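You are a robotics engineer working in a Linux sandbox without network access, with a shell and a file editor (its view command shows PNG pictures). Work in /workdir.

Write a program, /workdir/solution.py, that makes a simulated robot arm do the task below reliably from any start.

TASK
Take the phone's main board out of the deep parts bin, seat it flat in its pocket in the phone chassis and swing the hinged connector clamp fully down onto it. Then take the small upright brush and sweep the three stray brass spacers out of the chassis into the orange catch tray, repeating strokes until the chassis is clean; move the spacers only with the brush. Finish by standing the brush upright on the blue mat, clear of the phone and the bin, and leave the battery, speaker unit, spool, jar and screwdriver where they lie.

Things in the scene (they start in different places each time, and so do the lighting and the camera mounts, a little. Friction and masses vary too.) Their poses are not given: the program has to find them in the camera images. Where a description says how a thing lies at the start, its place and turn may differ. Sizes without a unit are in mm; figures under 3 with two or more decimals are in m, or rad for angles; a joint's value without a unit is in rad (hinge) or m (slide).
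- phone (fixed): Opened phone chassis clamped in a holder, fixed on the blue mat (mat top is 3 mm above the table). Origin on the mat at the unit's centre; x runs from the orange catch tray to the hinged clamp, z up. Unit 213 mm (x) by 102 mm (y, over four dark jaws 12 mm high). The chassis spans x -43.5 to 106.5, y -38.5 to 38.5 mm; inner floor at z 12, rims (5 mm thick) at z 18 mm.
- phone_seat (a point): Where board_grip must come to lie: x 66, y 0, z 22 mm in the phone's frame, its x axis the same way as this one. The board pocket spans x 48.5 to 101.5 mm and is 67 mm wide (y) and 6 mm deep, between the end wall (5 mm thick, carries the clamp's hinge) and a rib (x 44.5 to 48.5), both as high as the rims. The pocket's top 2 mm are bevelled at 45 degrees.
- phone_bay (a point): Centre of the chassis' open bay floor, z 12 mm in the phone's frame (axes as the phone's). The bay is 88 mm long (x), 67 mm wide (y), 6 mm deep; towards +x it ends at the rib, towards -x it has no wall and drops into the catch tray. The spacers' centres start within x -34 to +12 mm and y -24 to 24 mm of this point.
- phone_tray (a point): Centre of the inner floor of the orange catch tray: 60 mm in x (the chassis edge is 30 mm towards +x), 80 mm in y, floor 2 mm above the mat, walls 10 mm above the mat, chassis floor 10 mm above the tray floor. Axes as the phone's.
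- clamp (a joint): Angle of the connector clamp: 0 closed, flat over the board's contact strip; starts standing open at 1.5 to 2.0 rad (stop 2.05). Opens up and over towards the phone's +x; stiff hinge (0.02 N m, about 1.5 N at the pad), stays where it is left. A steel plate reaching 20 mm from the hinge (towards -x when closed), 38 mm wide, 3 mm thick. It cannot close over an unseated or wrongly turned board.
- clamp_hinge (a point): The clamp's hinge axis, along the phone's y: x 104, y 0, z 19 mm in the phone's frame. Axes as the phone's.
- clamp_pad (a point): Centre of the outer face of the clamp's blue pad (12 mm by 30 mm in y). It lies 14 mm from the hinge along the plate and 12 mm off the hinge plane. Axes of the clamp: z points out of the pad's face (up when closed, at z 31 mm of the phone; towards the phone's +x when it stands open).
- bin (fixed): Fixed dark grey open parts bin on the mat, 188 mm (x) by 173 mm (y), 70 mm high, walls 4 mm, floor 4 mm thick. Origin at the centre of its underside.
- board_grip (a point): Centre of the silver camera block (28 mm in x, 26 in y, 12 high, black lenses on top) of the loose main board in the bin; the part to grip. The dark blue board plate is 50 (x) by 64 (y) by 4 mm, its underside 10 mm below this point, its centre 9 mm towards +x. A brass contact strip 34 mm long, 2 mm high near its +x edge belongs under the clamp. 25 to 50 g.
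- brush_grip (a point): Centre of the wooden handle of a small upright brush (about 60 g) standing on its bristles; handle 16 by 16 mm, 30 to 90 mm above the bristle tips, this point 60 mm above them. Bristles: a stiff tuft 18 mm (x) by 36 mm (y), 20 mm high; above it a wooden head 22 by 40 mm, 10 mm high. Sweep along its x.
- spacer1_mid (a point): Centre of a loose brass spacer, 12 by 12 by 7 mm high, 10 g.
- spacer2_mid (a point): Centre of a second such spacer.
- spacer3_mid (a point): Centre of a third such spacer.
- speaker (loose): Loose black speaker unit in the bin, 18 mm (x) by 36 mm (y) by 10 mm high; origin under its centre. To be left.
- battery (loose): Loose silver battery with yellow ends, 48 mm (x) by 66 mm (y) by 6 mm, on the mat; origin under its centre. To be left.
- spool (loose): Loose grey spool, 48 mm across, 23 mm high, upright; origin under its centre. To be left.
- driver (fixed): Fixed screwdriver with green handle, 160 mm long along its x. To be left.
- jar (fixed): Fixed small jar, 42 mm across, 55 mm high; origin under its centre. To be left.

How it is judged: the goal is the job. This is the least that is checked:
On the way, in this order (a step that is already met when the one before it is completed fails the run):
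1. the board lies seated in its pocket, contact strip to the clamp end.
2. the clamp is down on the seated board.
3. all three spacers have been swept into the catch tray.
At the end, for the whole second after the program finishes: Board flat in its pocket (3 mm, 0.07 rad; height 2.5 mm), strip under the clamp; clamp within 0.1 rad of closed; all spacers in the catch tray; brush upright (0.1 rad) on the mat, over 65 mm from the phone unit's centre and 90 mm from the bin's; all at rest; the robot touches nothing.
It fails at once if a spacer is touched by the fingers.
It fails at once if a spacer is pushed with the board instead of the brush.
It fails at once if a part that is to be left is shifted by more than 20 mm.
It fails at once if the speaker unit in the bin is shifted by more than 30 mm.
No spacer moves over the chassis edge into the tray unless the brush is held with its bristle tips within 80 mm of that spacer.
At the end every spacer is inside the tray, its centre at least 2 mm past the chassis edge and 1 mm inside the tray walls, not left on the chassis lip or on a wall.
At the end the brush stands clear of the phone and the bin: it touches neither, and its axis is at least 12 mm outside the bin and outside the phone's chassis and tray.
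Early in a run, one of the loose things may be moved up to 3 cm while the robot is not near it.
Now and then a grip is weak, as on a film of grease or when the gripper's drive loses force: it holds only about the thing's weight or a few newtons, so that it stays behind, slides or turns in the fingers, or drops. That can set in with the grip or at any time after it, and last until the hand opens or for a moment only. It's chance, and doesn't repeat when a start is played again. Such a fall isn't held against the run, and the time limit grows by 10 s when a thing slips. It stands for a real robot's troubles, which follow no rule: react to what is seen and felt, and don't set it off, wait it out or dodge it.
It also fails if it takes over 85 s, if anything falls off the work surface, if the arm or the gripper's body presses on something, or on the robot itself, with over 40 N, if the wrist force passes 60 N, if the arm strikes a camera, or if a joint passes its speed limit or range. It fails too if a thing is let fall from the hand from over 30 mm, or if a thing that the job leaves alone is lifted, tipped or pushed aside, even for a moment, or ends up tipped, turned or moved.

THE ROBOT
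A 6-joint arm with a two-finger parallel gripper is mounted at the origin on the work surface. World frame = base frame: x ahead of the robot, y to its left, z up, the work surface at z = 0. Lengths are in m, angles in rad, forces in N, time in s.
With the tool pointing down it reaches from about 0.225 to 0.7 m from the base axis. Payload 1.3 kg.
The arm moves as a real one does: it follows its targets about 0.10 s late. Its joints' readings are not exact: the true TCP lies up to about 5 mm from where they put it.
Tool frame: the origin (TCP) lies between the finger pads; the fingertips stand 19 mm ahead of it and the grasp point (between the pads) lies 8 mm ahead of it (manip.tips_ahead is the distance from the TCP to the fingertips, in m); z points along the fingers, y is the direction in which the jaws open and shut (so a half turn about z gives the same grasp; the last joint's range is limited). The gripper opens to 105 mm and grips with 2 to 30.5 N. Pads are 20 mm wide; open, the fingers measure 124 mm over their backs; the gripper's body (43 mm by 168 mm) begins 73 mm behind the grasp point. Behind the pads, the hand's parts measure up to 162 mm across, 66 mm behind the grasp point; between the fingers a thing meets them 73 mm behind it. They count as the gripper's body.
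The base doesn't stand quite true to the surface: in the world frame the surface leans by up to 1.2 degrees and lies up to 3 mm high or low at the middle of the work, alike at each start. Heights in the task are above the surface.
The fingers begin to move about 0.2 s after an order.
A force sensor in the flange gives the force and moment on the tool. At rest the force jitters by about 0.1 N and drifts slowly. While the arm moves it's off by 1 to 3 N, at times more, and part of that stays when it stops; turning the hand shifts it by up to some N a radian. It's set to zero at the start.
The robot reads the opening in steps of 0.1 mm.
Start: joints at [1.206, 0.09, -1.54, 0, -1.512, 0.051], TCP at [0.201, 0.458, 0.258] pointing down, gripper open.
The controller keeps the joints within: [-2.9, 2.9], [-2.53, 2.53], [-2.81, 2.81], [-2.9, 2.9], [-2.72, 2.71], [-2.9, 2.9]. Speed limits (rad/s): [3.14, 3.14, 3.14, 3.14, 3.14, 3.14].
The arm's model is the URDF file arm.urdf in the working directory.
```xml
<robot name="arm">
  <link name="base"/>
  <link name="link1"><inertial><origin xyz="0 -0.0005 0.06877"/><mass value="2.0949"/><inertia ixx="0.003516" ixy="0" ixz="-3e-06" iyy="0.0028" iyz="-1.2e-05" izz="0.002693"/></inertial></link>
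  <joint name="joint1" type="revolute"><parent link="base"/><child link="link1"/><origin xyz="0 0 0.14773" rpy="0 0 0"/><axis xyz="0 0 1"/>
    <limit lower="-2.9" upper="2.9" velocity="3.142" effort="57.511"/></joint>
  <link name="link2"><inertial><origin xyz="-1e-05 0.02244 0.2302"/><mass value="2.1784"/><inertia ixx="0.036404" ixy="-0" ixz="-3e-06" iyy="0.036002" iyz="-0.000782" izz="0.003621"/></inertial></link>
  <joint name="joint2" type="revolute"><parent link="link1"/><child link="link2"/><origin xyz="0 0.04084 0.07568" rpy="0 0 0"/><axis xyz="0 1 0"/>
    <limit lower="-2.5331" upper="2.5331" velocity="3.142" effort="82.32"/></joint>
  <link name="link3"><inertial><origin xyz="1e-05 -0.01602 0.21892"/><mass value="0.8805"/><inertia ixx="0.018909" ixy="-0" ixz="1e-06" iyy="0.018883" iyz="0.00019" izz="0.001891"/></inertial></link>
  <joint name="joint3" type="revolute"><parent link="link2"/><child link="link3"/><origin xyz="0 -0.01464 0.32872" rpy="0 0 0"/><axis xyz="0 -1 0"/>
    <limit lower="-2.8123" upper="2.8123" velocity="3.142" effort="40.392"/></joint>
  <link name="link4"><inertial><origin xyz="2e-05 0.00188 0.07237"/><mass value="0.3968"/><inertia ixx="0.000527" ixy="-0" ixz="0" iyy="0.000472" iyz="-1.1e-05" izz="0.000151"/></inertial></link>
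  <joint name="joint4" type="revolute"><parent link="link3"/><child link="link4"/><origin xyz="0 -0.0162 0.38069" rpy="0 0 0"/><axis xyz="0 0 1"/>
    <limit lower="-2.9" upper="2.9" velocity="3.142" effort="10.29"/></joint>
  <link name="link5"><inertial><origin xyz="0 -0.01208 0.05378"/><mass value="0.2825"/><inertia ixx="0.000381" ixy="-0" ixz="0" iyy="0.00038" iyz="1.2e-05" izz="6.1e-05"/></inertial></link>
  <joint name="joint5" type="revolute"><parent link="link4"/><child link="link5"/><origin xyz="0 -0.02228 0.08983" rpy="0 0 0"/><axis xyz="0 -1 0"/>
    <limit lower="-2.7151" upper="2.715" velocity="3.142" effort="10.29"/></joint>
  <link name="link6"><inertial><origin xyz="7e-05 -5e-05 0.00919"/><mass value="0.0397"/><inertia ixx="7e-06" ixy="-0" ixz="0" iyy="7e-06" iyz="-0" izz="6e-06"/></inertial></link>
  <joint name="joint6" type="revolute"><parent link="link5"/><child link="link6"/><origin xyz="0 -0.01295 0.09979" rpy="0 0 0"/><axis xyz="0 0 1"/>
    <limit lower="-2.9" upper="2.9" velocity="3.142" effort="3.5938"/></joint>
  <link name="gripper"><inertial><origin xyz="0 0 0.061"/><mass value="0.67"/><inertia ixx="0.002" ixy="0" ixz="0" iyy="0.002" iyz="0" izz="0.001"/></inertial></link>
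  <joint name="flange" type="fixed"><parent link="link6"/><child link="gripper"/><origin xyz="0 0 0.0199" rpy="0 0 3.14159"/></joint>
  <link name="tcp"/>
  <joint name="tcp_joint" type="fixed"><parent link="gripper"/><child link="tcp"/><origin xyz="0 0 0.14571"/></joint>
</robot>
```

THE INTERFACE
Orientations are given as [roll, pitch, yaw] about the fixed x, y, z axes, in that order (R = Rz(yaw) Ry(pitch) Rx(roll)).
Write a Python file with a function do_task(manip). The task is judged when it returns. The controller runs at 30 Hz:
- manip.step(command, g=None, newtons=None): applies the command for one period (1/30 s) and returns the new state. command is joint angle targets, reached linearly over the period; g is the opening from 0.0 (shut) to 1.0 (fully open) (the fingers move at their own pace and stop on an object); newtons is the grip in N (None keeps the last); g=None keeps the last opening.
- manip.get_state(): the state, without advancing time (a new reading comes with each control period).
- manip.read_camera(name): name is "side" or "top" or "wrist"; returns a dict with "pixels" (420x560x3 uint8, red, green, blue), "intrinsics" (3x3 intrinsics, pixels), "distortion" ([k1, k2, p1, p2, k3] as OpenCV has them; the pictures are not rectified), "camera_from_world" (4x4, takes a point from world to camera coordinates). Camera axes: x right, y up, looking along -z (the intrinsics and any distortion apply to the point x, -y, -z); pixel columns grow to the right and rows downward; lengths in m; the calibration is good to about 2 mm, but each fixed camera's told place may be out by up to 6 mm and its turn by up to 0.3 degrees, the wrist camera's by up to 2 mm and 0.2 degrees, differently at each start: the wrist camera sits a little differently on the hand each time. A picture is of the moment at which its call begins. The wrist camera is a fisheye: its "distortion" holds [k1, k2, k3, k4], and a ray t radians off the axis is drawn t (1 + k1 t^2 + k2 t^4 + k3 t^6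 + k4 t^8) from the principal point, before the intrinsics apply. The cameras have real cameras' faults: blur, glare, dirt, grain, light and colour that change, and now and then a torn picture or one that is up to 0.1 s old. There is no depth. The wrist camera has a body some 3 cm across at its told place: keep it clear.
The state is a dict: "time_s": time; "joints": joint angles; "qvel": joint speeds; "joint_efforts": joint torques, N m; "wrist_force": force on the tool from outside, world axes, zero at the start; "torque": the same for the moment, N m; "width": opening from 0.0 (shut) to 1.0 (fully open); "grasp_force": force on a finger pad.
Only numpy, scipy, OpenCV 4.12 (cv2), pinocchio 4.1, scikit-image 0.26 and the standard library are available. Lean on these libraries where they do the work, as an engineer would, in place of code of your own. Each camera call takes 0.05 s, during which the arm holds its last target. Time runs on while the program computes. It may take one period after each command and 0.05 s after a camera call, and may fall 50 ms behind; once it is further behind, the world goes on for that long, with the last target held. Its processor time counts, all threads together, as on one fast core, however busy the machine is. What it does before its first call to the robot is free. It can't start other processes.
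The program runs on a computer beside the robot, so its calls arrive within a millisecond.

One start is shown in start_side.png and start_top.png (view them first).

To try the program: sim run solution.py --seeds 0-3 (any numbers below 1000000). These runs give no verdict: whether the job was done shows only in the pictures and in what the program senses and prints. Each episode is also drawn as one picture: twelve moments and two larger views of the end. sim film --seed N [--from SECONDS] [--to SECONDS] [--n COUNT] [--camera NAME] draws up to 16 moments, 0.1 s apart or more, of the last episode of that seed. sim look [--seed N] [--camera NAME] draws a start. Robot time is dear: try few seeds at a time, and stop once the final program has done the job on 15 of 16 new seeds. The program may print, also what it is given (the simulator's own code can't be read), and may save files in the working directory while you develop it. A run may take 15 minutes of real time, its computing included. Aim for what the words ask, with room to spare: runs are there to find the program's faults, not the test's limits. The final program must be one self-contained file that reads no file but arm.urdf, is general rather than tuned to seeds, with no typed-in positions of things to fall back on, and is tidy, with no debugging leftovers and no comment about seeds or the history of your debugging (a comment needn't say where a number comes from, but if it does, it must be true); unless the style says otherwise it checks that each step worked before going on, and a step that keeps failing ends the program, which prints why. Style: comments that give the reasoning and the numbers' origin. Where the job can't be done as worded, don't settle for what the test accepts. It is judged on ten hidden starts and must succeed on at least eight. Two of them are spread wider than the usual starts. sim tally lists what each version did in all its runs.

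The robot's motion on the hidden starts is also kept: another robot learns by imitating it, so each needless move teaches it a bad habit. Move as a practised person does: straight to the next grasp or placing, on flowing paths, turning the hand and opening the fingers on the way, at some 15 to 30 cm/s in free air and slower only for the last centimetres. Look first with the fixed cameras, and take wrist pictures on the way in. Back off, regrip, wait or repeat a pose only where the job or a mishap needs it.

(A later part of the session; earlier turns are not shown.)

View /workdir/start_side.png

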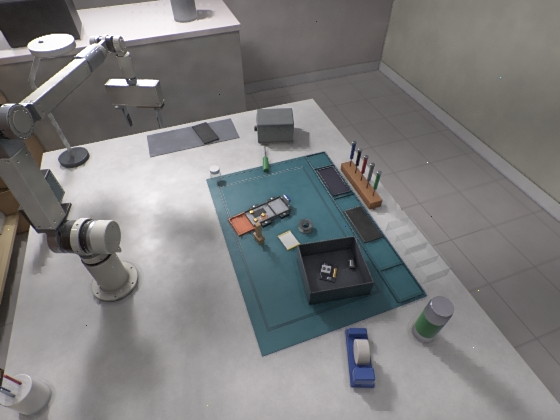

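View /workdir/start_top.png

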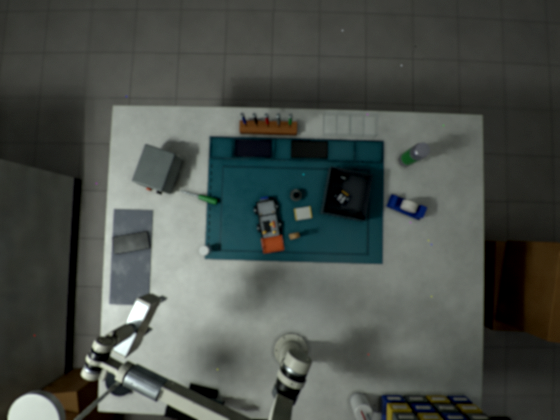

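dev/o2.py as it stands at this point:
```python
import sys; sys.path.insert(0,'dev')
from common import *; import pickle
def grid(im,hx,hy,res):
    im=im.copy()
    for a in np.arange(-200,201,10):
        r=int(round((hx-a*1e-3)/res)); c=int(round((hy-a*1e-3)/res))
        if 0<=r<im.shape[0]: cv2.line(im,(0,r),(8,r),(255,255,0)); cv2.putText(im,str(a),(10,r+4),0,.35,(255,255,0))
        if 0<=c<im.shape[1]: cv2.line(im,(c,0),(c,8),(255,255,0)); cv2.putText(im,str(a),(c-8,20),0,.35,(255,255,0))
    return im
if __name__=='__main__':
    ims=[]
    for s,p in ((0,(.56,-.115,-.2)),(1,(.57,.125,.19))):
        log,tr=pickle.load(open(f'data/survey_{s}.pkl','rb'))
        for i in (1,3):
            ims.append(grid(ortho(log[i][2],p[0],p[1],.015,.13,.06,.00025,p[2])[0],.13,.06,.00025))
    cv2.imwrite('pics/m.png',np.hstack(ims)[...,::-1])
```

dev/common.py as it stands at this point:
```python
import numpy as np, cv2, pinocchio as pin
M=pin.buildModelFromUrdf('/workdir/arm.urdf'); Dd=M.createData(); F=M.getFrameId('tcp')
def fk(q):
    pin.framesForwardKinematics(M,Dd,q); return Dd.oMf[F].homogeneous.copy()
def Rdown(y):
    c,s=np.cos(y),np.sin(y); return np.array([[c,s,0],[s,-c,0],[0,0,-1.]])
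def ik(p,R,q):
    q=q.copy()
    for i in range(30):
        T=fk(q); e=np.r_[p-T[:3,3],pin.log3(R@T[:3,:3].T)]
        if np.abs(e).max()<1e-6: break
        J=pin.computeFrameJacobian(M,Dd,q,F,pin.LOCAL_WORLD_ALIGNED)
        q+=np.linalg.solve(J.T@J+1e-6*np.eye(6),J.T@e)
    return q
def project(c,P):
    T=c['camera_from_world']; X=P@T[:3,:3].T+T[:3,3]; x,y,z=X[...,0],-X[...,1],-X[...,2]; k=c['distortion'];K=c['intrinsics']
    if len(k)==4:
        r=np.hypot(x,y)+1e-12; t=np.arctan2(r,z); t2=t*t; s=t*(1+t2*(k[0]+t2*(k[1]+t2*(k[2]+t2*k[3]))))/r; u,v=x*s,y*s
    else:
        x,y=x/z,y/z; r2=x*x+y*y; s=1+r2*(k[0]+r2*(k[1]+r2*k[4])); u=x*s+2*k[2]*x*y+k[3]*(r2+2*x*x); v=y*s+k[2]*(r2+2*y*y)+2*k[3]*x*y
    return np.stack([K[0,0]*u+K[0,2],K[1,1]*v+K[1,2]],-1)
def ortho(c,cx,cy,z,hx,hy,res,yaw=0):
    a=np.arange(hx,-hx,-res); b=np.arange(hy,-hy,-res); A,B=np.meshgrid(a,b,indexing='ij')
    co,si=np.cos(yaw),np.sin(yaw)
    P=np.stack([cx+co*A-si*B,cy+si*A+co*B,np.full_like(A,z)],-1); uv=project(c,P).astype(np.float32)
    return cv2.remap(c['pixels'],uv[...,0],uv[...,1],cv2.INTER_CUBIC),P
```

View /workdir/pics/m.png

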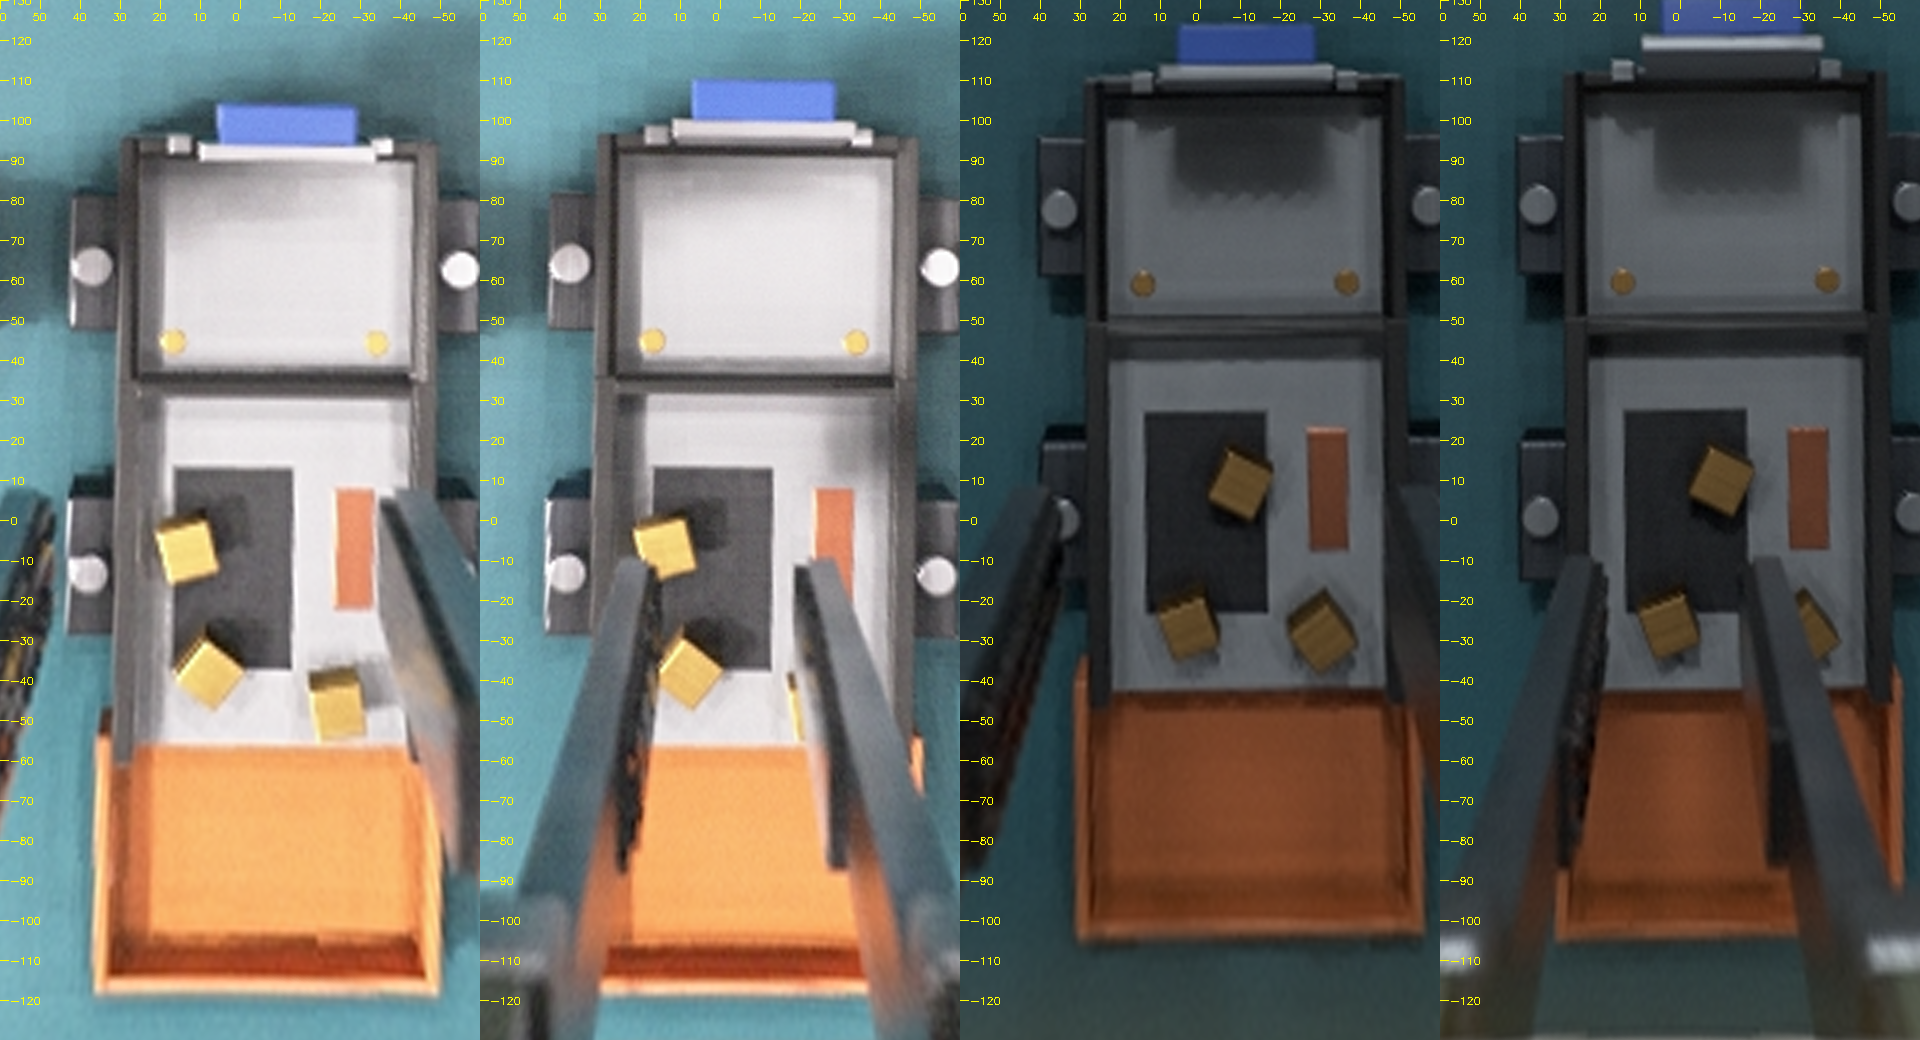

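```bash
cd /workdir; cat > dev/o3.py <<'E'
import sys; sys.path.insert(0,'dev')
from o2 import *
ims=[];b=[]
for s,p in ((0,(.625,.195,.66)),(1,(.58,-.215,-.36))):
    log,tr=pickle.load(open(f'data/survey_{s}.pkl','rb'))
    for i,z in ((8,.012),(8,.023)):
        ims.append(grid(ortho(log[i][2],p[0],p[1],z,.048,.048,.0002,p[2])[0],.048,.048,.0002))
    log,tr=pickle.load(open(f'data/surveyx_{s}.pkl','rb'))
    for i in (1,3):
        im=log[i][2]['pixels']; c=[(455,260),(495,235)][i//2] if s==0 else [(165,290),(125,270)][i//2]
        b.append(cv2.resize(im[c[1]-60:c[1]+60,c[0]-60:c[0]+60],None,fx=4,fy=4,interpolation=cv2.INTER_CUBIC))
cv2.imwrite('pics/m.png',np.vstack([np.hstack(ims),np.hstack(b)])[...,::-1])
E
python3 dev/o3.py
```

View /workdir/pics/m.png

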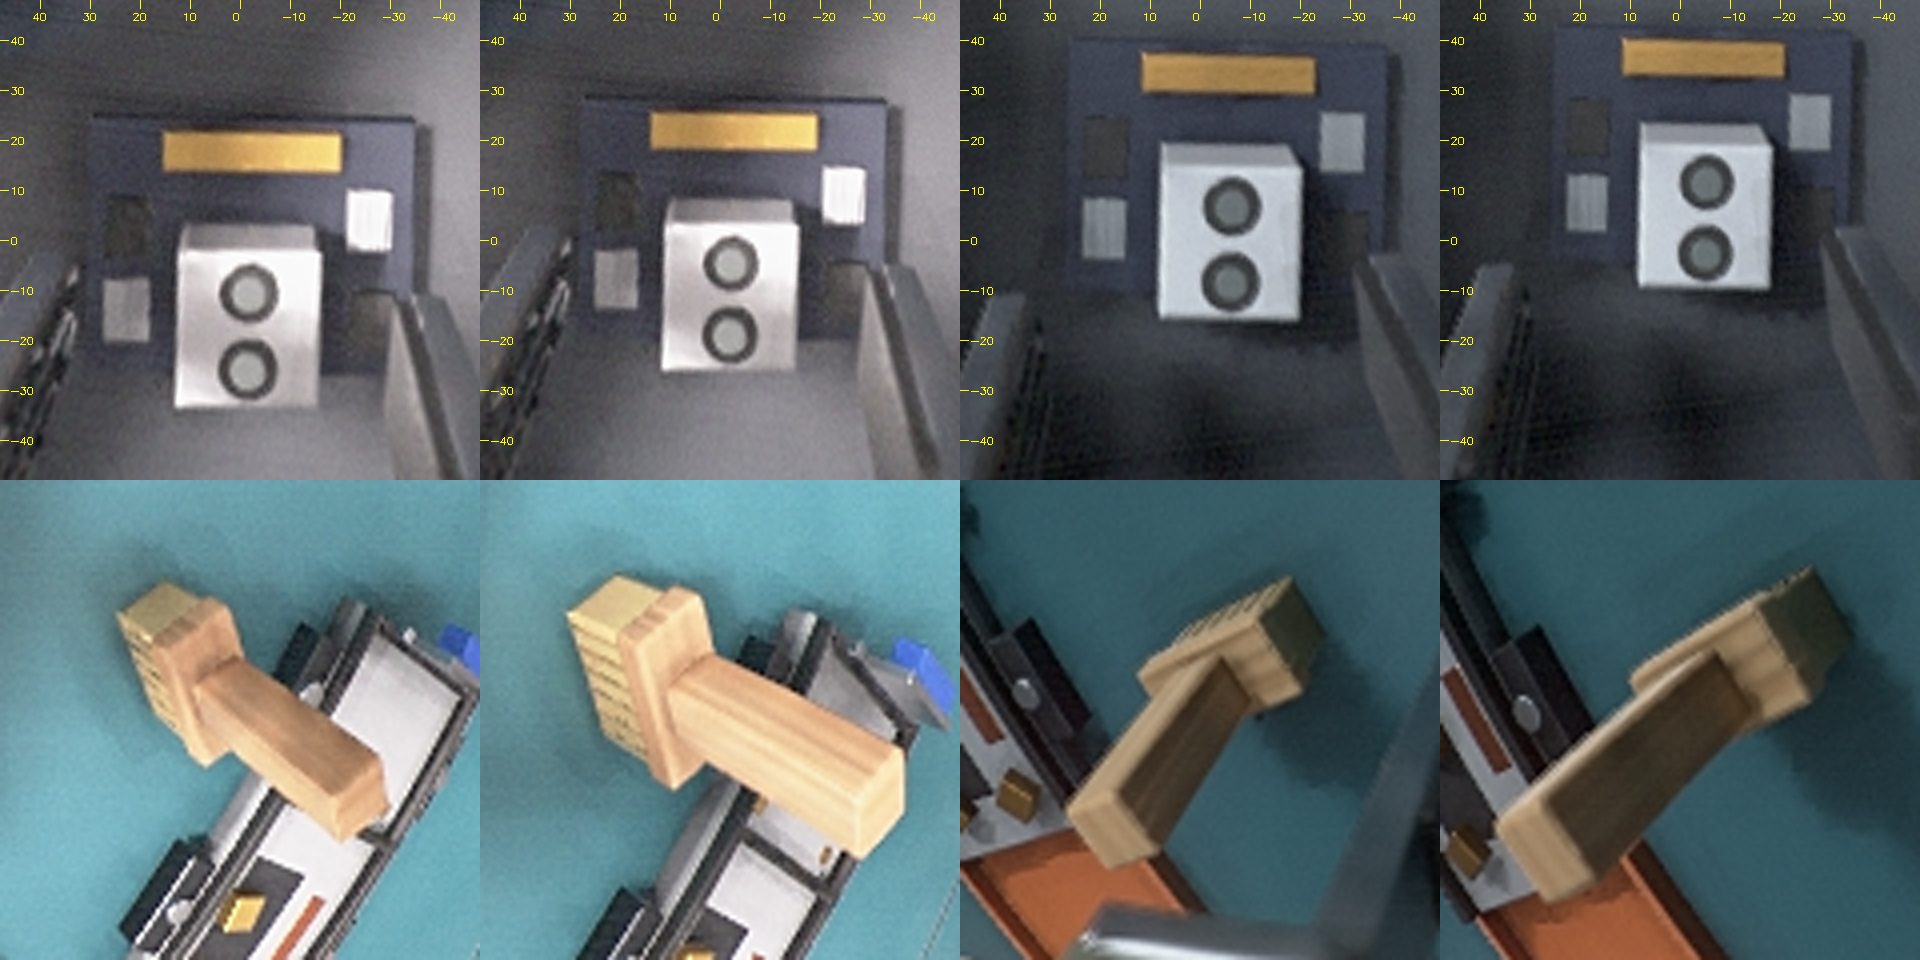

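```bash
cd /workdir; cat > dev/p1.py <<'E'
"""Seat a phone's main board, close its clamp, brush three spacers into the catch tray, park the brush.

The fixed cameras give the layout to a few millimetres. The wrist camera then fits 3-D edge models of
the parts on the way in. What is held and where it must go are measured with that same camera, so its
mounting error and the joints' reading error largely cancel. Lengths are in mm, angles in rad.
"""
import itertools
import os

import cv2
import numpy as np
import pinocchio as pin
from scipy.spatial.transform import Rotation

cv2.setNumThreads(1)


class Failure(Exception):
    """A step that cannot be completed; the text says why."""


# ---------------------------------------------------------------------------------------- geometry

def pose(x=0.0, y=0.0, z=0.0, roll=0.0, pitch=0.0, yaw=0.0):
    T = np.eye(4)
    T[:3, :3] = pin.rpy.rpyToMatrix(float(roll), float(pitch), float(yaw))
    T[:3, 3] = x, y, z
    return T


def coords(T):
    """Inverse of pose()."""
    return np.r_[T[:3, 3], pin.rpy.matrixToRpy(T[:3, :3].copy())]


def apply(T, points):
    return np.asarray(points, float) @ T[:3, :3].T + T[:3, 3]


inv = np.linalg.inv


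def wrap(angle, period=2 * np.pi):
    return (angle + period / 2) % period - period / 2


def box(x0, x1, y0, y1, z0, z1):
    return np.array([[x0, min(y0, y1), z0], [x1, max(y0, y1), z1]], float)


def corners(b):
    return np.array(list(itertools.product(*b.T)))


def hidden(eye, points, boxes):
    """Which points lie behind one of the axis-aligned boxes, seen from eye (slab test)."""
    ray = points - eye
    ray[np.abs(ray) < 1e-9] = 1e-9
    t = (np.asarray(boxes)[None] - eye) / ray[:, None, None, :]
    enter, leave = t.min(2).max(2), t.max(2).min(2)
    return ((enter < leave) & (leave > 0) & (enter < 1)).any(1)


# ------------------------------------------------------------------------------------ object models

# Colour directions in which a step is looked for. WARM ignores grey, and with it most of the shading.
BRIGHT = np.array([1, 1, 1]) / 3
WARM = np.array([1, -0.3, -0.7])


class Model:
    """A part as the cameras see it: flat-coloured boxes for the search, edges for the fine fit."""

    def __init__(self, ground, level):
        self.ground = ground        # colour of what it usually lies on
        self.level = level          # height of its main features, at which pictures are rectified
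        self.paint = []             # (corner points, colour), bottom first
        self.solids = []
        self.rows = []

    def _edge(self, point, along, outward, face_a, face_b, step):
        self.rows.append(np.r_[point, along, outward, face_a, face_b, step])

    def line(self, a, b, outward, step, faces=((0, 0, 1), (0, 0, 0))):
        """A straight edge whose inside differs from its outside by step, sampled every 2.5 mm."""
        a, b = np.array(a, float), np.array(b, float)
        length = np.linalg.norm(b - a)
        for s in np.linspace(1.5, length - 1.5, max(2, round(length / 2.5))):
            self._edge(a + (b - a) * s / length, (b - a) / length, outward, *faces, step)

    def solid(self, b, colour, step=None):
        """A box. With step, each of its edges is used whenever it lies on the box's outline."""
        self.paint.append((corners(b), colour))
        self.solids.append(b + [[0.3], [-0.3]])     # shrunk, so as not to hide its own edges
        for k in range(3 if step is not None else 0):
            i, j = (k + 1) % 3, (k + 2) % 3
            for si, sj in itertools.product((0, 1), repeat=2):
                ends = b.copy()
                ends[:, i], ends[:, j] = b[si, i], b[sj, j]
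                faces = np.eye(3)[i] * (2 * si - 1), np.eye(3)[j] * (2 * sj - 1)
                self.line(*ends, faces[0] + faces[1], step, faces)

    def patch(self, x0, x1, y0, y1, z, colour, step=None):
        """A flat rectangle that faces up."""
        self.paint.append((corners(box(x0, x1, y0, y1, z, z)), colour))
        if step is not None:
            self.line((x0, y0, z), (x1, y0, z), (0, -1, 0), step)
            self.line((x0, y1, z), (x1, y1, z), (0, 1, 0), step)
            self.line((x0, y0, z), (x0, y1, z), (-1, 0, 0), step)
            self.line((x1, y0, z), (x1, y1, z), (1, 0, 0), step)

    def disc(self, x, y, z, radius, colour, step):
        """A flat disc that faces up."""
        turn = np.arange(12) * np.pi / 6
        outward = np.c_[np.cos(turn), np.sin(turn), 0 * turn]
        self.paint.append(((x, y, z) + radius * outward, colour))
        for n in outward:
            self._edge((x, y, z) + radius * n, (-n[1], n[0], 0), n, (0, 0, 1), (0, 0, 0), step)

    def finish(self):
        self.point, self.along, self.outward, self.face_a, self.face_b, self.step = \
            np.split(np.array(self.rows), 6, axis=1)
        return self


TEAL, DARK, GREY, SILVER = (45, 100, 110), (50, 50, 55), (150, 150, 155), (200, 200, 205)
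ORANGE, BRASS, WOOD, NAVY = (200, 105, 50), (190, 140, 60), (190, 145, 100), (55, 55, 80)


# Sizes are the task's, except those of tray walls, jaws, screws, decals, chips, lenses and the
# strip's width, which were measured in rectified wrist pictures.
def phone_model():
    m = Model(TEAL, 12)
    m.solid(box(-106.5, -43.5, -43, 43, 0, 10), ORANGE)
    m.solids.pop()                                  # the tray is hollow and hides nothing
    m.line((-106.5, -43, 10), (-106.5, 43, 10), (-1, 0, 0), WARM, ((0, 0, 1), (-1, 0, 0)))
    for side in (-1, 1):
        m.line((-106.5, 43 * side, 10), (-46, 43 * side, 10), (0, side, 0), WARM, ((0, 0, 1), (0, side, 0)))
        for x in (0, 76.5):
            m.solid(box(x - 17, x + 17, 38.5 * side, 51 * side, 0, 12), DARK)
            m.disc(x, 45.5 * side, 14, 4.5, SILVER, BRIGHT)
    m.solid(box(-43.5, 106.5, -38.5, 38.5, 0, 12), DARK)
    m.patch(-43.5, 101.5, -33.5, 33.5, 12, GREY)
    m.line((-43.5, -33, 12), (-43.5, 33, 12), (-1, 0, 0), -WARM)
    m.patch(-24.5, 25.5, -4, 26, 12, DARK, -BRIGHT)
    m.patch(-9.5, 20.5, -25, -15, 12, ORANGE, WARM)
    for side in (-1, 1):
        m.disc(57.5, 25.5 * side, 12, 3, BRASS, WARM)
        m.solid(box(-43.5, 106.5, 33.5 * side, 38.5 * side, 12, 18), DARK)
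        m.line((-43.5, 33.5 * side, 12), (101.5, 33.5 * side, 12), (0, side, 0), BRIGHT)
        m.line((-40, 38.5 * side, 18), (106.5, 38.5 * side, 18), (0, side, 0), WARM, ((0, 0, 1), (0, side, 0)))
    m.solid(box(44.5, 48.5, -33.5, 33.5, 12, 18), DARK)
    m.solid(box(101.5, 106.5, -33.5, 33.5, 12, 18), DARK)
    m.line((48.5, -33, 12), (48.5, 33, 12), (-1, 0, 0), BRIGHT)
    m.line((44.5, -33, 18), (44.5, 33, 18), (-1, 0, 0), -BRIGHT, ((0, 0, 1), (-1, 0, 0)))
    return m.finish()


def board_model():
    """Origin at board_grip."""
    m = Model(DARK, 0)
    m.solid(box(-16, 34, -32, 32, -10, -6), NAVY)
    m.solid(box(24, 31, -17, 17, -6, -4), BRASS, WARM)
    m.patch(-10, 2, 20.5, 29.5, -5.5, GREY, BRIGHT)
    m.patch(8, 20, -27.5, -18.5, -5.5, GREY, BRIGHT)
    m.solid(box(-14, 14, -13, 13, -6, 6), SILVER, BRIGHT)
    for x in (-7, 7):
        m.disc(x, 0, 6.5, 5.5, (90, 90, 90), -BRIGHT)
    return m.finish()


def brush_model():
    """Origin at the centre of the bristle tips."""
    m = Model(TEAL, 30)
    m.solid(box(-9, 9, -18, 18, 0, 20), (140, 125, 85), WARM)
    m.solid(box(-11, 11, -20, 20, 20, 30), WOOD, WARM)
    m.solid(box(-8, 8, -8, 8, 30, 90), WOOD, WARM)
    return m.finish()


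def bin_model():
    m = Model(TEAL, 40)
    m.solid(box(-94, 94, -86.5, 86.5, 0, 70), DARK, WARM)
    return m.finish()


PHONE, BOARD, BRUSH, BIN = phone_model(), board_model(), brush_model(), bin_model()

# The hand frame is the tool frame turned over (z up when the fingers point down), with its origin
# between the fingertips, 19 mm ahead of the TCP.
HAND_IN_TOOL = pose(z=19, roll=np.pi)


def hand_boxes(opening):
    """The hand as it blocks the wrist camera, 3 mm oversize for the camera's mounting error."""
    half = opening / 2
    boxes = [box(-25, 25, -87, 87, 81, 130)]
    for side in (-1, 1):
        boxes.append(box(-13, 13, (half - 2) * side, (half + 12) * side, -2, 81))
        boxes.append(box(-18, 18, (half - 2) * side, (half + 35) * side, 68, 81))
    return boxes


# --------------------------------------------------------------------------------------- perception

class Picture:
    """One camera picture with its calibration, and for the wrist camera the hand's pose."""

    def __init__(self, raw, hand=None, opening=0.0):
        self.rgb = raw["pixels"].astype(np.float32)
        self.K, self.distortion = raw["intrinsics"], raw["distortion"]
        T = raw["camera_from_world"].copy()
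        T[:3, 3] *= 1000
        self.from_world = np.diag([1.0, -1, -1, 1]) @ T
        self.eye = inv(T)[:3, 3]
        self.hand = hand
        self.blockers = [] if hand is None else [(hand, hand_boxes(opening))]

    def project(self, points):
        p = apply(self.from_world, points)
        x, y, z = p[..., 0], p[..., 1], p[..., 2]
        k = self.distortion
        if len(k) == 4:
            r = np.hypot(x, y) + 1e-9
            t = np.arctan2(r, z)
            scale = t * np.polyval([*k[::-1], 1], t * t) / r
            u, v = x * scale, y * scale
        else:
            x, y = x / z, y / z
            r2 = np.minimum(x * x + y * y, 1.5)     # the polynomial only holds inside the picture
            scale = np.polyval([k[4], k[1], k[0], 1], r2)
            u = x * scale + 2 * k[2] * x * y + k[3] * (r2 + 2 * x * x)
            v = y * scale + 2 * k[3] * x * y + k[2] * (r2 + 2 * y * y)
        return np.stack([self.K[0, 0] * u + self.K[0, 2], self.K[1, 1] * v + self.K[1, 2]], -1)

    def sample(self, uv):
        return cv2.remap(self.rgb, uv.astype(np.float32), None, cv2.INTER_LINEAR, borderMode=cv2.BORDER_REPLICATE)

    def sees(self, points):
        """Which world points are inside the picture and not behind the hand or another blocker."""
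        uv = self.project(points)
        seen = ((uv > 4) & (uv < np.array(self.rgb.shape[1::-1]) - 5)).all(-1)
        for frame, boxes in self.blockers:
            seen &= ~hidden(apply(inv(frame), self.eye), apply(inv(frame), points), boxes)
        return seen

    def rectify(self, frame, xs, ys, z):
        """The picture as it lies on the plane at height z of frame, indexed [x, y]."""
        grid = np.stack([*np.meshgrid(xs, ys, indexing="ij"), np.full((len(xs), len(ys)), float(z))], -1)
        return self.sample(self.project(apply(frame, grid)))


def features(rgb):
    """Brightness and warmth; warmth counts more as it survives shadows and glare better."""
    return (rgb @ np.stack([BRIGHT, 1.3 * WARM], 1)).astype(np.float32)


def search(model, pictures, around, reach, turns, pitch):
    """Correlate a drawing of the model with the rectified pictures, at every place within reach of
    the pose around and at every turn about its z. Returns the best pose and its mean correlation."""
    outline = np.vstack([p for p, _ in model.paint])
    scores = 0
    half = int(np.hypot(outline[:, 0], outline[:, 1]).max() / pitch)
    steps = np.broadcast_to(np.ceil(np.divide(reach, pitch)).astype(int), 2)
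    for picture in pictures:
        eye = apply(inv(around), picture.eye)

        def flatten(points):
            """Where points fall on the rectified plane, in its pixels."""
            return (eye + (points - eye) * ((model.level - eye[2]) / (points[:, 2:] - eye[2])))[:, :2] / pitch

        shapes = [[flatten(apply(pose(yaw=turn), p)) for p, _ in model.paint] for turn in turns]
        extent = np.vstack([p for shape in shapes for p in shape])
        lo, hi = np.floor(extent.min(0)).astype(int) - 3, np.ceil(extent.max(0)).astype(int) + 4
        xs, ys = (np.arange(lo[k] - steps[k], hi[k] + steps[k]) * pitch for k in (0, 1))
        image = features(picture.rectify(around, xs, ys, model.level))
        maps = []
        for shape in shapes:
            drawing = np.full((*(hi - lo), 3), model.ground, np.uint8)
            for points, (_, colour) in zip(shape, model.paint):
                hull = cv2.convexHull(((points - lo)[:, ::-1] * 16).astype(np.int32))
                cv2.fillConvexPoly(drawing, hull, colour, cv2.LINE_8, 4)
            drawing = cv2.GaussianBlur(features(drawing), (0, 0), 1.0)
            maps.append(cv2.matchTemplate(image, drawing, cv2.TM_CCOEFF_NORMED))
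        scores = scores + np.array(maps) / len(pictures)
    k, i, j = np.unravel_index(np.argmax(scores), scores.shape)
    return around @ pose((i - steps[0]) * pitch, (j - steps[1]) * pitch, yaw=turns[k]), float(scores[k, i, j])


def find_edges(model, picture, T, span):
    """Look up to span pixels across each visible model edge for its colour step.

    Returns the edge points (model frame), their image normals, the pixels found and their weights."""
    eye = apply(inv(T), picture.eye)
    to_eye = eye - model.point
    use = ((to_eye * model.face_a).sum(1) > 0) != ((to_eye * model.face_b).sum(1) > 0)
    use[use] = ~hidden(eye, model.point[use], model.solids) & picture.sees(apply(T, model.point[use]))
    point = model.point[use]
    if len(point) < 12:
        return point[:0], np.zeros((0, 2)), np.zeros((0, 2)), np.zeros(0)
    uv = picture.project(apply(T, point))
    along = picture.project(apply(T, point + model.along[use])) - uv
    along /= np.linalg.norm(along, axis=1, keepdims=True) + 1e-9
    normal = along[:, ::-1] * (1, -1)
    normal *= np.sign(((picture.project(apply(T, point + model.outward[use])) - uv) * normal).sum(1))[:, None]
    offsets = np.arange(-span - 1.5, span + 1.6, 0.5)
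    track = uv[:, None] + offsets[:, None] * normal[:, None]
    profile = sum(picture.sample(track + s * along[:, None]) for s in (-1, 0, 1)) / 3
    profile = (profile * model.step[use][:, None]).sum(2)
    slope = profile[:, :-4] - profile[:, 4:]
    offsets = offsets[2:-2]
    peak = (slope[:, 1:-1] >= slope[:, :-2]) & (slope[:, 1:-1] > slope[:, 2:])
    best = 1 + np.argmax(peak * slope[:, 1:-1] / (1 + (offsets[1:-1] / span) ** 2), 1)
    rows = np.arange(len(point))
    before, top, after = (slope[rows, best + d] for d in (-1, 0, 1))
    shift = offsets[best] + 0.25 * (after - before) / np.maximum(2 * top - before - after, 1e-3)
    # A step counts in full once it is half as strong as the model's strong ones, whatever the exposure.
    weight = peak[rows, best - 1] * np.clip(top / max(0.5 * np.percentile(top, 80), 6), 0, 1) ** 2
    return point, normal, uv + np.clip(shift, -span, span)[:, None] * normal, weight


def fit(model, picture, T, sigma, spans=(6, 4, 3, 2, 2)):
    """Refine the pose T by robust Gauss-Newton on the edges. sigma is how well T is known already
    (x, y, z, roll, pitch, yaw, in the model's frame). Returns the pose and the share of edges met."""
    start, met = T, 0.0
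    for span in spans:
        point, normal, found, weight = find_edges(model, picture, T, span)
        if not len(point):
            return start, 0.0
        for _ in range(3):
            uv = picture.project(apply(T, point))
            error = ((found - uv) * normal).sum(1)
            slope = np.stack([((picture.project(apply(T, point + d)) - uv) * normal).sum(1) for d in np.eye(3)], 1)
            J = np.c_[slope, np.cross(point, slope)]
            # Edges are good to about 0.3 px, but neighbours err together, so each is taken as 1 px.
            w = weight / (1 + (error / (0.25 * span)) ** 2)
            moved = inv(start) @ T
            prior = np.diag(1 / np.square(sigma))
            change = np.linalg.solve(J.T @ (w[:, None] * J) + prior,
                                     J.T @ (w * error) - prior @ np.r_[moved[:3, 3], pin.log3(moved[:3, :3].copy())])
            T = T @ pose(*change)
        met = float(np.mean((weight > 0.1) & (np.abs(error) < 1.0)))
    return T, met
E
cat > dev/viz.py <<'E'
import numpy as np,cv2,pickle,sys
np.set_printoptions(precision=3,suppress=True,linewidth=200)
def show(S,model,pic,T,size=480,half=None):
    pt,n,found,w=S.find_edges(model,pic,T,2)
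    uv=pic.project(S.apply(T,pt)); allp=pic.project(S.apply(T,model.point))
    c=(allp.min(0)+allp.max(0))/2; h=half or (allp.max(0)-allp.min(0)).max()/2+12; k=size/(2*h)
    A=np.array([[k,0,size/2-k*c[0]],[0,k,size/2-k*c[1]]])
    im=cv2.warpAffine(pic.rgb,A,(size,size),flags=cv2.INTER_CUBIC); im=np.clip(im*min(3,230/np.percentile(im,99)),0,255).astype(np.uint8)[...,::-1].copy()
    for p,f,ww in zip(uv,found,w):
        good=ww>.1 and np.linalg.norm(p-f)<1
        cv2.circle(im,tuple(np.round((A@np.r_[p,1])*16).astype(int).tolist()),20,(0,255,0) if good else (0,0,255),-1,cv2.LINE_AA,4)
    return im
def tile(ims,n,path='/workdir/pics/m.png'):
    ims=list(ims)+[np.zeros_like(ims[0])]*(-len(ims)%n)
    cv2.imwrite(path,np.vstack([np.hstack(ims[i:i+n]) for i in range(0,len(ims),n)]))
def label(im,t): cv2.putText(im,t,(4,16),0,.5,(0,255,255),1,cv2.LINE_AA); return im
E
cat > dev/f1.py <<'E'
import sys,time; sys.path.insert(0,'dev')
from viz import *; import p1 as S; from common import fk
ims=[]
for s,(ph,bo,br) in ((1,((570,125,.19),(580,-215,-.25),(560,15,0))),(0,((560,-115,-.2),(625,195,.55),(635,-20,0)))):
    log,_=pickle.load(open(f'data/survey_{s}.pkl','rb')); logx,_=pickle.load(open(f'data/surveyx_{1-s}.pkl','rb'))
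    for name,m,p,z,turns,pitch,idx,idx2 in (('ph',S.PHONE,ph,3,np.arange(-2,3)*.06,2,(0,1,2,3,4,5),(4,6,7,8)),('bo',S.BOARD,bo,17,np.arange(-3,4)*.1,1.5,(6,7,8),(0,1,2,3)),('br',S.BRUSH,br,3,np.arange(-6,6)*np.pi/12,1.5,(4,5),(1,4,5))):
      for k,(n,st,c) in enumerate([log[i] for i in idx]+[logx[i] for i in idx2]):
        H=fk(st['joints']); H[:3,3]*=1000; pic=S.Picture(c,H@S.HAND_IN_TOOL,st['width']*105)
        t=time.process_time(); T,sc=S.search(m,[pic],S.pose(p[0],p[1],z,yaw=p[2]),35,turns,pitch); t1=time.process_time()
        T2,met=S.fit(m,pic,T,(10,10,10,.05,.05,.2)); t2=time.process_time()
        R=T2[:3,:3]
        print(s,name,k,S.coords(T)[[0,1,5]],round(sc,2),S.coords(T2)[[0,1,2,5]],'slope',-R[:2,2],round(met,2),round(t1-t,3),round(t2-t1,3))
        if k in (1,2): ims.append(show(S,m,pic,T2))
tile(ims,4)
E
OMP_NUM_THREADS=1 python3 dev/f1.py
```

View /workdir/pics/m.png

```text
1 ph 0 [574.23  113.594   0.19 ] 0.91 [576.093 114.841   6.744   0.197] slope [-0.     0.016] 0.78 0.014 0.021
1 ph 1 [572.266 113.216   0.19 ] 0.87 [576.054 114.608   7.167   0.199] slope [-0.001  0.027] 0.73 0.011 0.019
1 ph 2 [572.266 113.216   0.19 ] 0.33 [575.707 114.14    5.816   0.201] slope [0.02 0.01] 0.67 0.011 0.018
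1 ph 3 [572.266 113.216   0.19 ] 0.76 [575.857 114.529   6.559   0.201] slope [0.005 0.011] 0.68 0.011 0.02
1 ph 4 [573.853 115.558   0.19 ] 0.89 [575.673 115.181   6.031   0.2  ] slope [-0.008  0.015] 0.84 0.011 0.018
1 ph 5 [573.853 115.558   0.19 ] 0.85 [575.452 115.397   5.728   0.2  ] slope [-0.007  0.019] 0.83 0.011 0.018
1 ph 6 [601.953 149.475   0.07 ] 0.03 [604.908 148.352   8.893   0.017] slope [ 0.001 -0.027] 0.25 0.01 0.019
1 ph 7 [574.985 162.618   0.31 ] 0.06 [570.078 163.362   0.121   0.268] slope [-0.067 -0.012] 0.28 0.013 0.019
1 ph 8 [551.417 158.086   0.19 ] 0.11 [554.024 155.948   9.256   0.297] slope [0.025 0.086] 0.33 0.012 0.019
1 ph 9 [576.345 134.367   0.31 ] 0.14 [578.706 141.978  -4.117   0.329] slope [ 0.043 -0.01 ] 0.3 0.012 0.015
1 bo 0 [ 582.876 -221.927   -0.35 ] 0.83 [ 584.128 -221.727   18.896   -0.368] slope [ 0.026 -0.036] 0.98 0.011 0.009
1 bo 1 [ 582.876 -221.927   -0.35 ] 0.84 [ 584.307 -221.685   19.59    -0.372] slope [ 0.023 -0.024] 0.95 0.01 0.01
1 bo 2 [ 582.876 -221.927   -0.35 ] 0.83 [ 584.358 -221.685   19.691   -0.373] slope [ 0.011 -0.018] 0.91 0.01 0.008
1 bo 3 [ 556.993 -232.347   -0.05 ] 0.16 [ 556.561 -232.994   17.448   -0.16 ] slope [ 0.004 -0.009] 0.26 0.01 0.008
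1 bo 4 [ 608.572 -248.614   -0.05 ] 0.18 [ 606.702 -250.79    17.872    0.031] slope [0.011 0.005] 0.35 0.01 0.008
1 bo 5 [ 558.386 -172.326    0.05 ] 0.19 [ 556.613 -173.817   20.857    0.085] slope [-0.002 -0.008] 0.26 0.009 0.007
1 bo 6 [ 606.347 -184.572    0.05 ] 0.16 [ 606.436 -183.154   20.059    0.042] slope [-0.078  0.098] 0.32 0.01 0.008
1 br 0 [587.     -4.5     0.262] 0.81 [587.79   -2.899   4.954   0.244] slope [-0.004  0.008] 0.56 0.013 0.009
1 br 1 [587.     -6.      0.262] 0.78 [587.758  -2.909   5.109   0.243] slope [-0.004  0.008] 0.5 0.014 0.009
1 br 2 [549.5    36.     -0.524] 0.18 [546.851  33.081   7.238  -0.412] slope [0.006 0.001] 0.39 0.018 0.007
1 br 3 [524.     19.5     0.262] 0.41 [518.23   16.45   -6.298   0.337] slope [-0.043 -0.045] 0.25 0.014 0.009
1 br 4 [524.     21.      0.524] 0.44 [517.929  19.021  -8.185   0.57 ] slope [-0.078 -0.02 ] 0.23 0.014 0.009
0 ph 0 [ 548.61  -120.854   -0.2  ] 0.87 [ 548.265 -120.235    6.372   -0.212] slope [-0.     0.012] 0.72 0.011 0.02
0 ph 1 [ 546.65  -120.457   -0.2  ] 0.84 [ 548.634 -121.232    6.87    -0.2  ] slope [-0.003  0.001] 0.61 0.01 0.019
0 ph 2 [ 546.253 -122.417   -0.2  ] 0.45 [ 546.646 -120.68     4.085   -0.206] slope [ 0.02  -0.003] 0.66 0.01 0.017
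0 ph 3 [ 546.65  -120.457   -0.2  ] 0.77 [ 547.645 -120.371    5.561   -0.209] slope [0.005 0.006] 0.63 0.011 0.018
0 ph 4 [ 546.65  -120.457   -0.2  ] 0.62 [ 546.396 -122.027    1.999   -0.223] slope [-0.023  0.035] 0.81 0.011 0.017
0 ph 5 [ 546.65  -120.457   -0.2  ] 0.59 [ 546.628 -122.022    2.891   -0.222] slope [-0.017  0.031] 0.77 0.011 0.016
0 ph 6 [ 539.631 -104.749   -0.14 ] 0.11 [ 537.391 -100.154    2.01    -0.147] slope [-0.008  0.003] 0.17 0.011 0.016
0 ph 7 [ 588.13  -157.434   -0.32 ] 0.17 [ 587.277 -156.863    2.526   -0.302] slope [0.    0.001] 0.32 0.011 0.013
0 ph 8 [601.64 -90.79  -0.32] 0.22 [600.234 -89.314   0.518  -0.236] slope [-0.006  0.004] 0.25 0.011 0.012
0 ph 9 [565.192 -79.32   -0.32 ] 0.2 [565.192 -79.32    3.     -0.32 ] slope [-0. -0.] 0.0 0.011 0.002
0 bo 0 [618.895 187.738   0.65 ] 0.72 [620.394 188.668  23.124   0.656] slope [ 0.043 -0.02 ] 0.97 0.01 0.008
0 bo 1 [617.617 186.954   0.65 ] 0.71 [620.319 188.532  22.683   0.664] slope [ 0.037 -0.035] 0.9 0.01 0.008
0 bo 2 [617.617 186.954   0.65 ] 0.65 [620.237 188.293  22.311   0.664] slope [ 0.026 -0.026] 0.88 0.01 0.009
0 bo 3 [633.586 158.037   0.25 ] 0.21 [632.457 153.846  23.247   0.317] slope [0.001 0.011] 0.28 0.01 0.008
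0 bo 4 [632.308 157.253   0.25 ] 0.24 [632.102 151.628  21.66    0.228] slope [-0.012 -0.012] 0.27 0.01 0.008
0 bo 5 [631.029 156.469   0.25 ] 0.28 [630.307 154.119  18.953   0.291] slope [-0.015  0.02 ] 0.29 0.01 0.008
0 bo 6 [633.586 158.037   0.25 ] 0.25 [633.685 152.515  19.066   0.209] slope [-0.003 -0.013] 0.33 0.01 0.008
0 br 0 [632.    -41.     -0.785] 0.78 [630.91  -39.49   -2.217  -0.797] slope [0.018 0.015] 0.74 0.014 0.009
0 br 1 [630.5   -42.5    -0.785] 0.73 [630.741 -39.527  -0.795  -0.79 ] slope [0.015 0.019] 0.75 0.014 0.009
0 br 2 [599.    -29.      0.785] 0.52 [597.993 -30.272   5.457   0.648] slope [-0.072 -0.038] 0.3 0.015 0.009
0 br 3 [599.     -0.5     0.262] 0.6 [602.861   1.823   1.478   0.291] slope [-0.065  0.023] 0.33 0.014 0.009
0 br 4 [599.     -3.5     0.785] 0.66 [594.214  -0.379   0.91    0.858] slope [-0.019  0.027] 0.25 0.014 0.009
```

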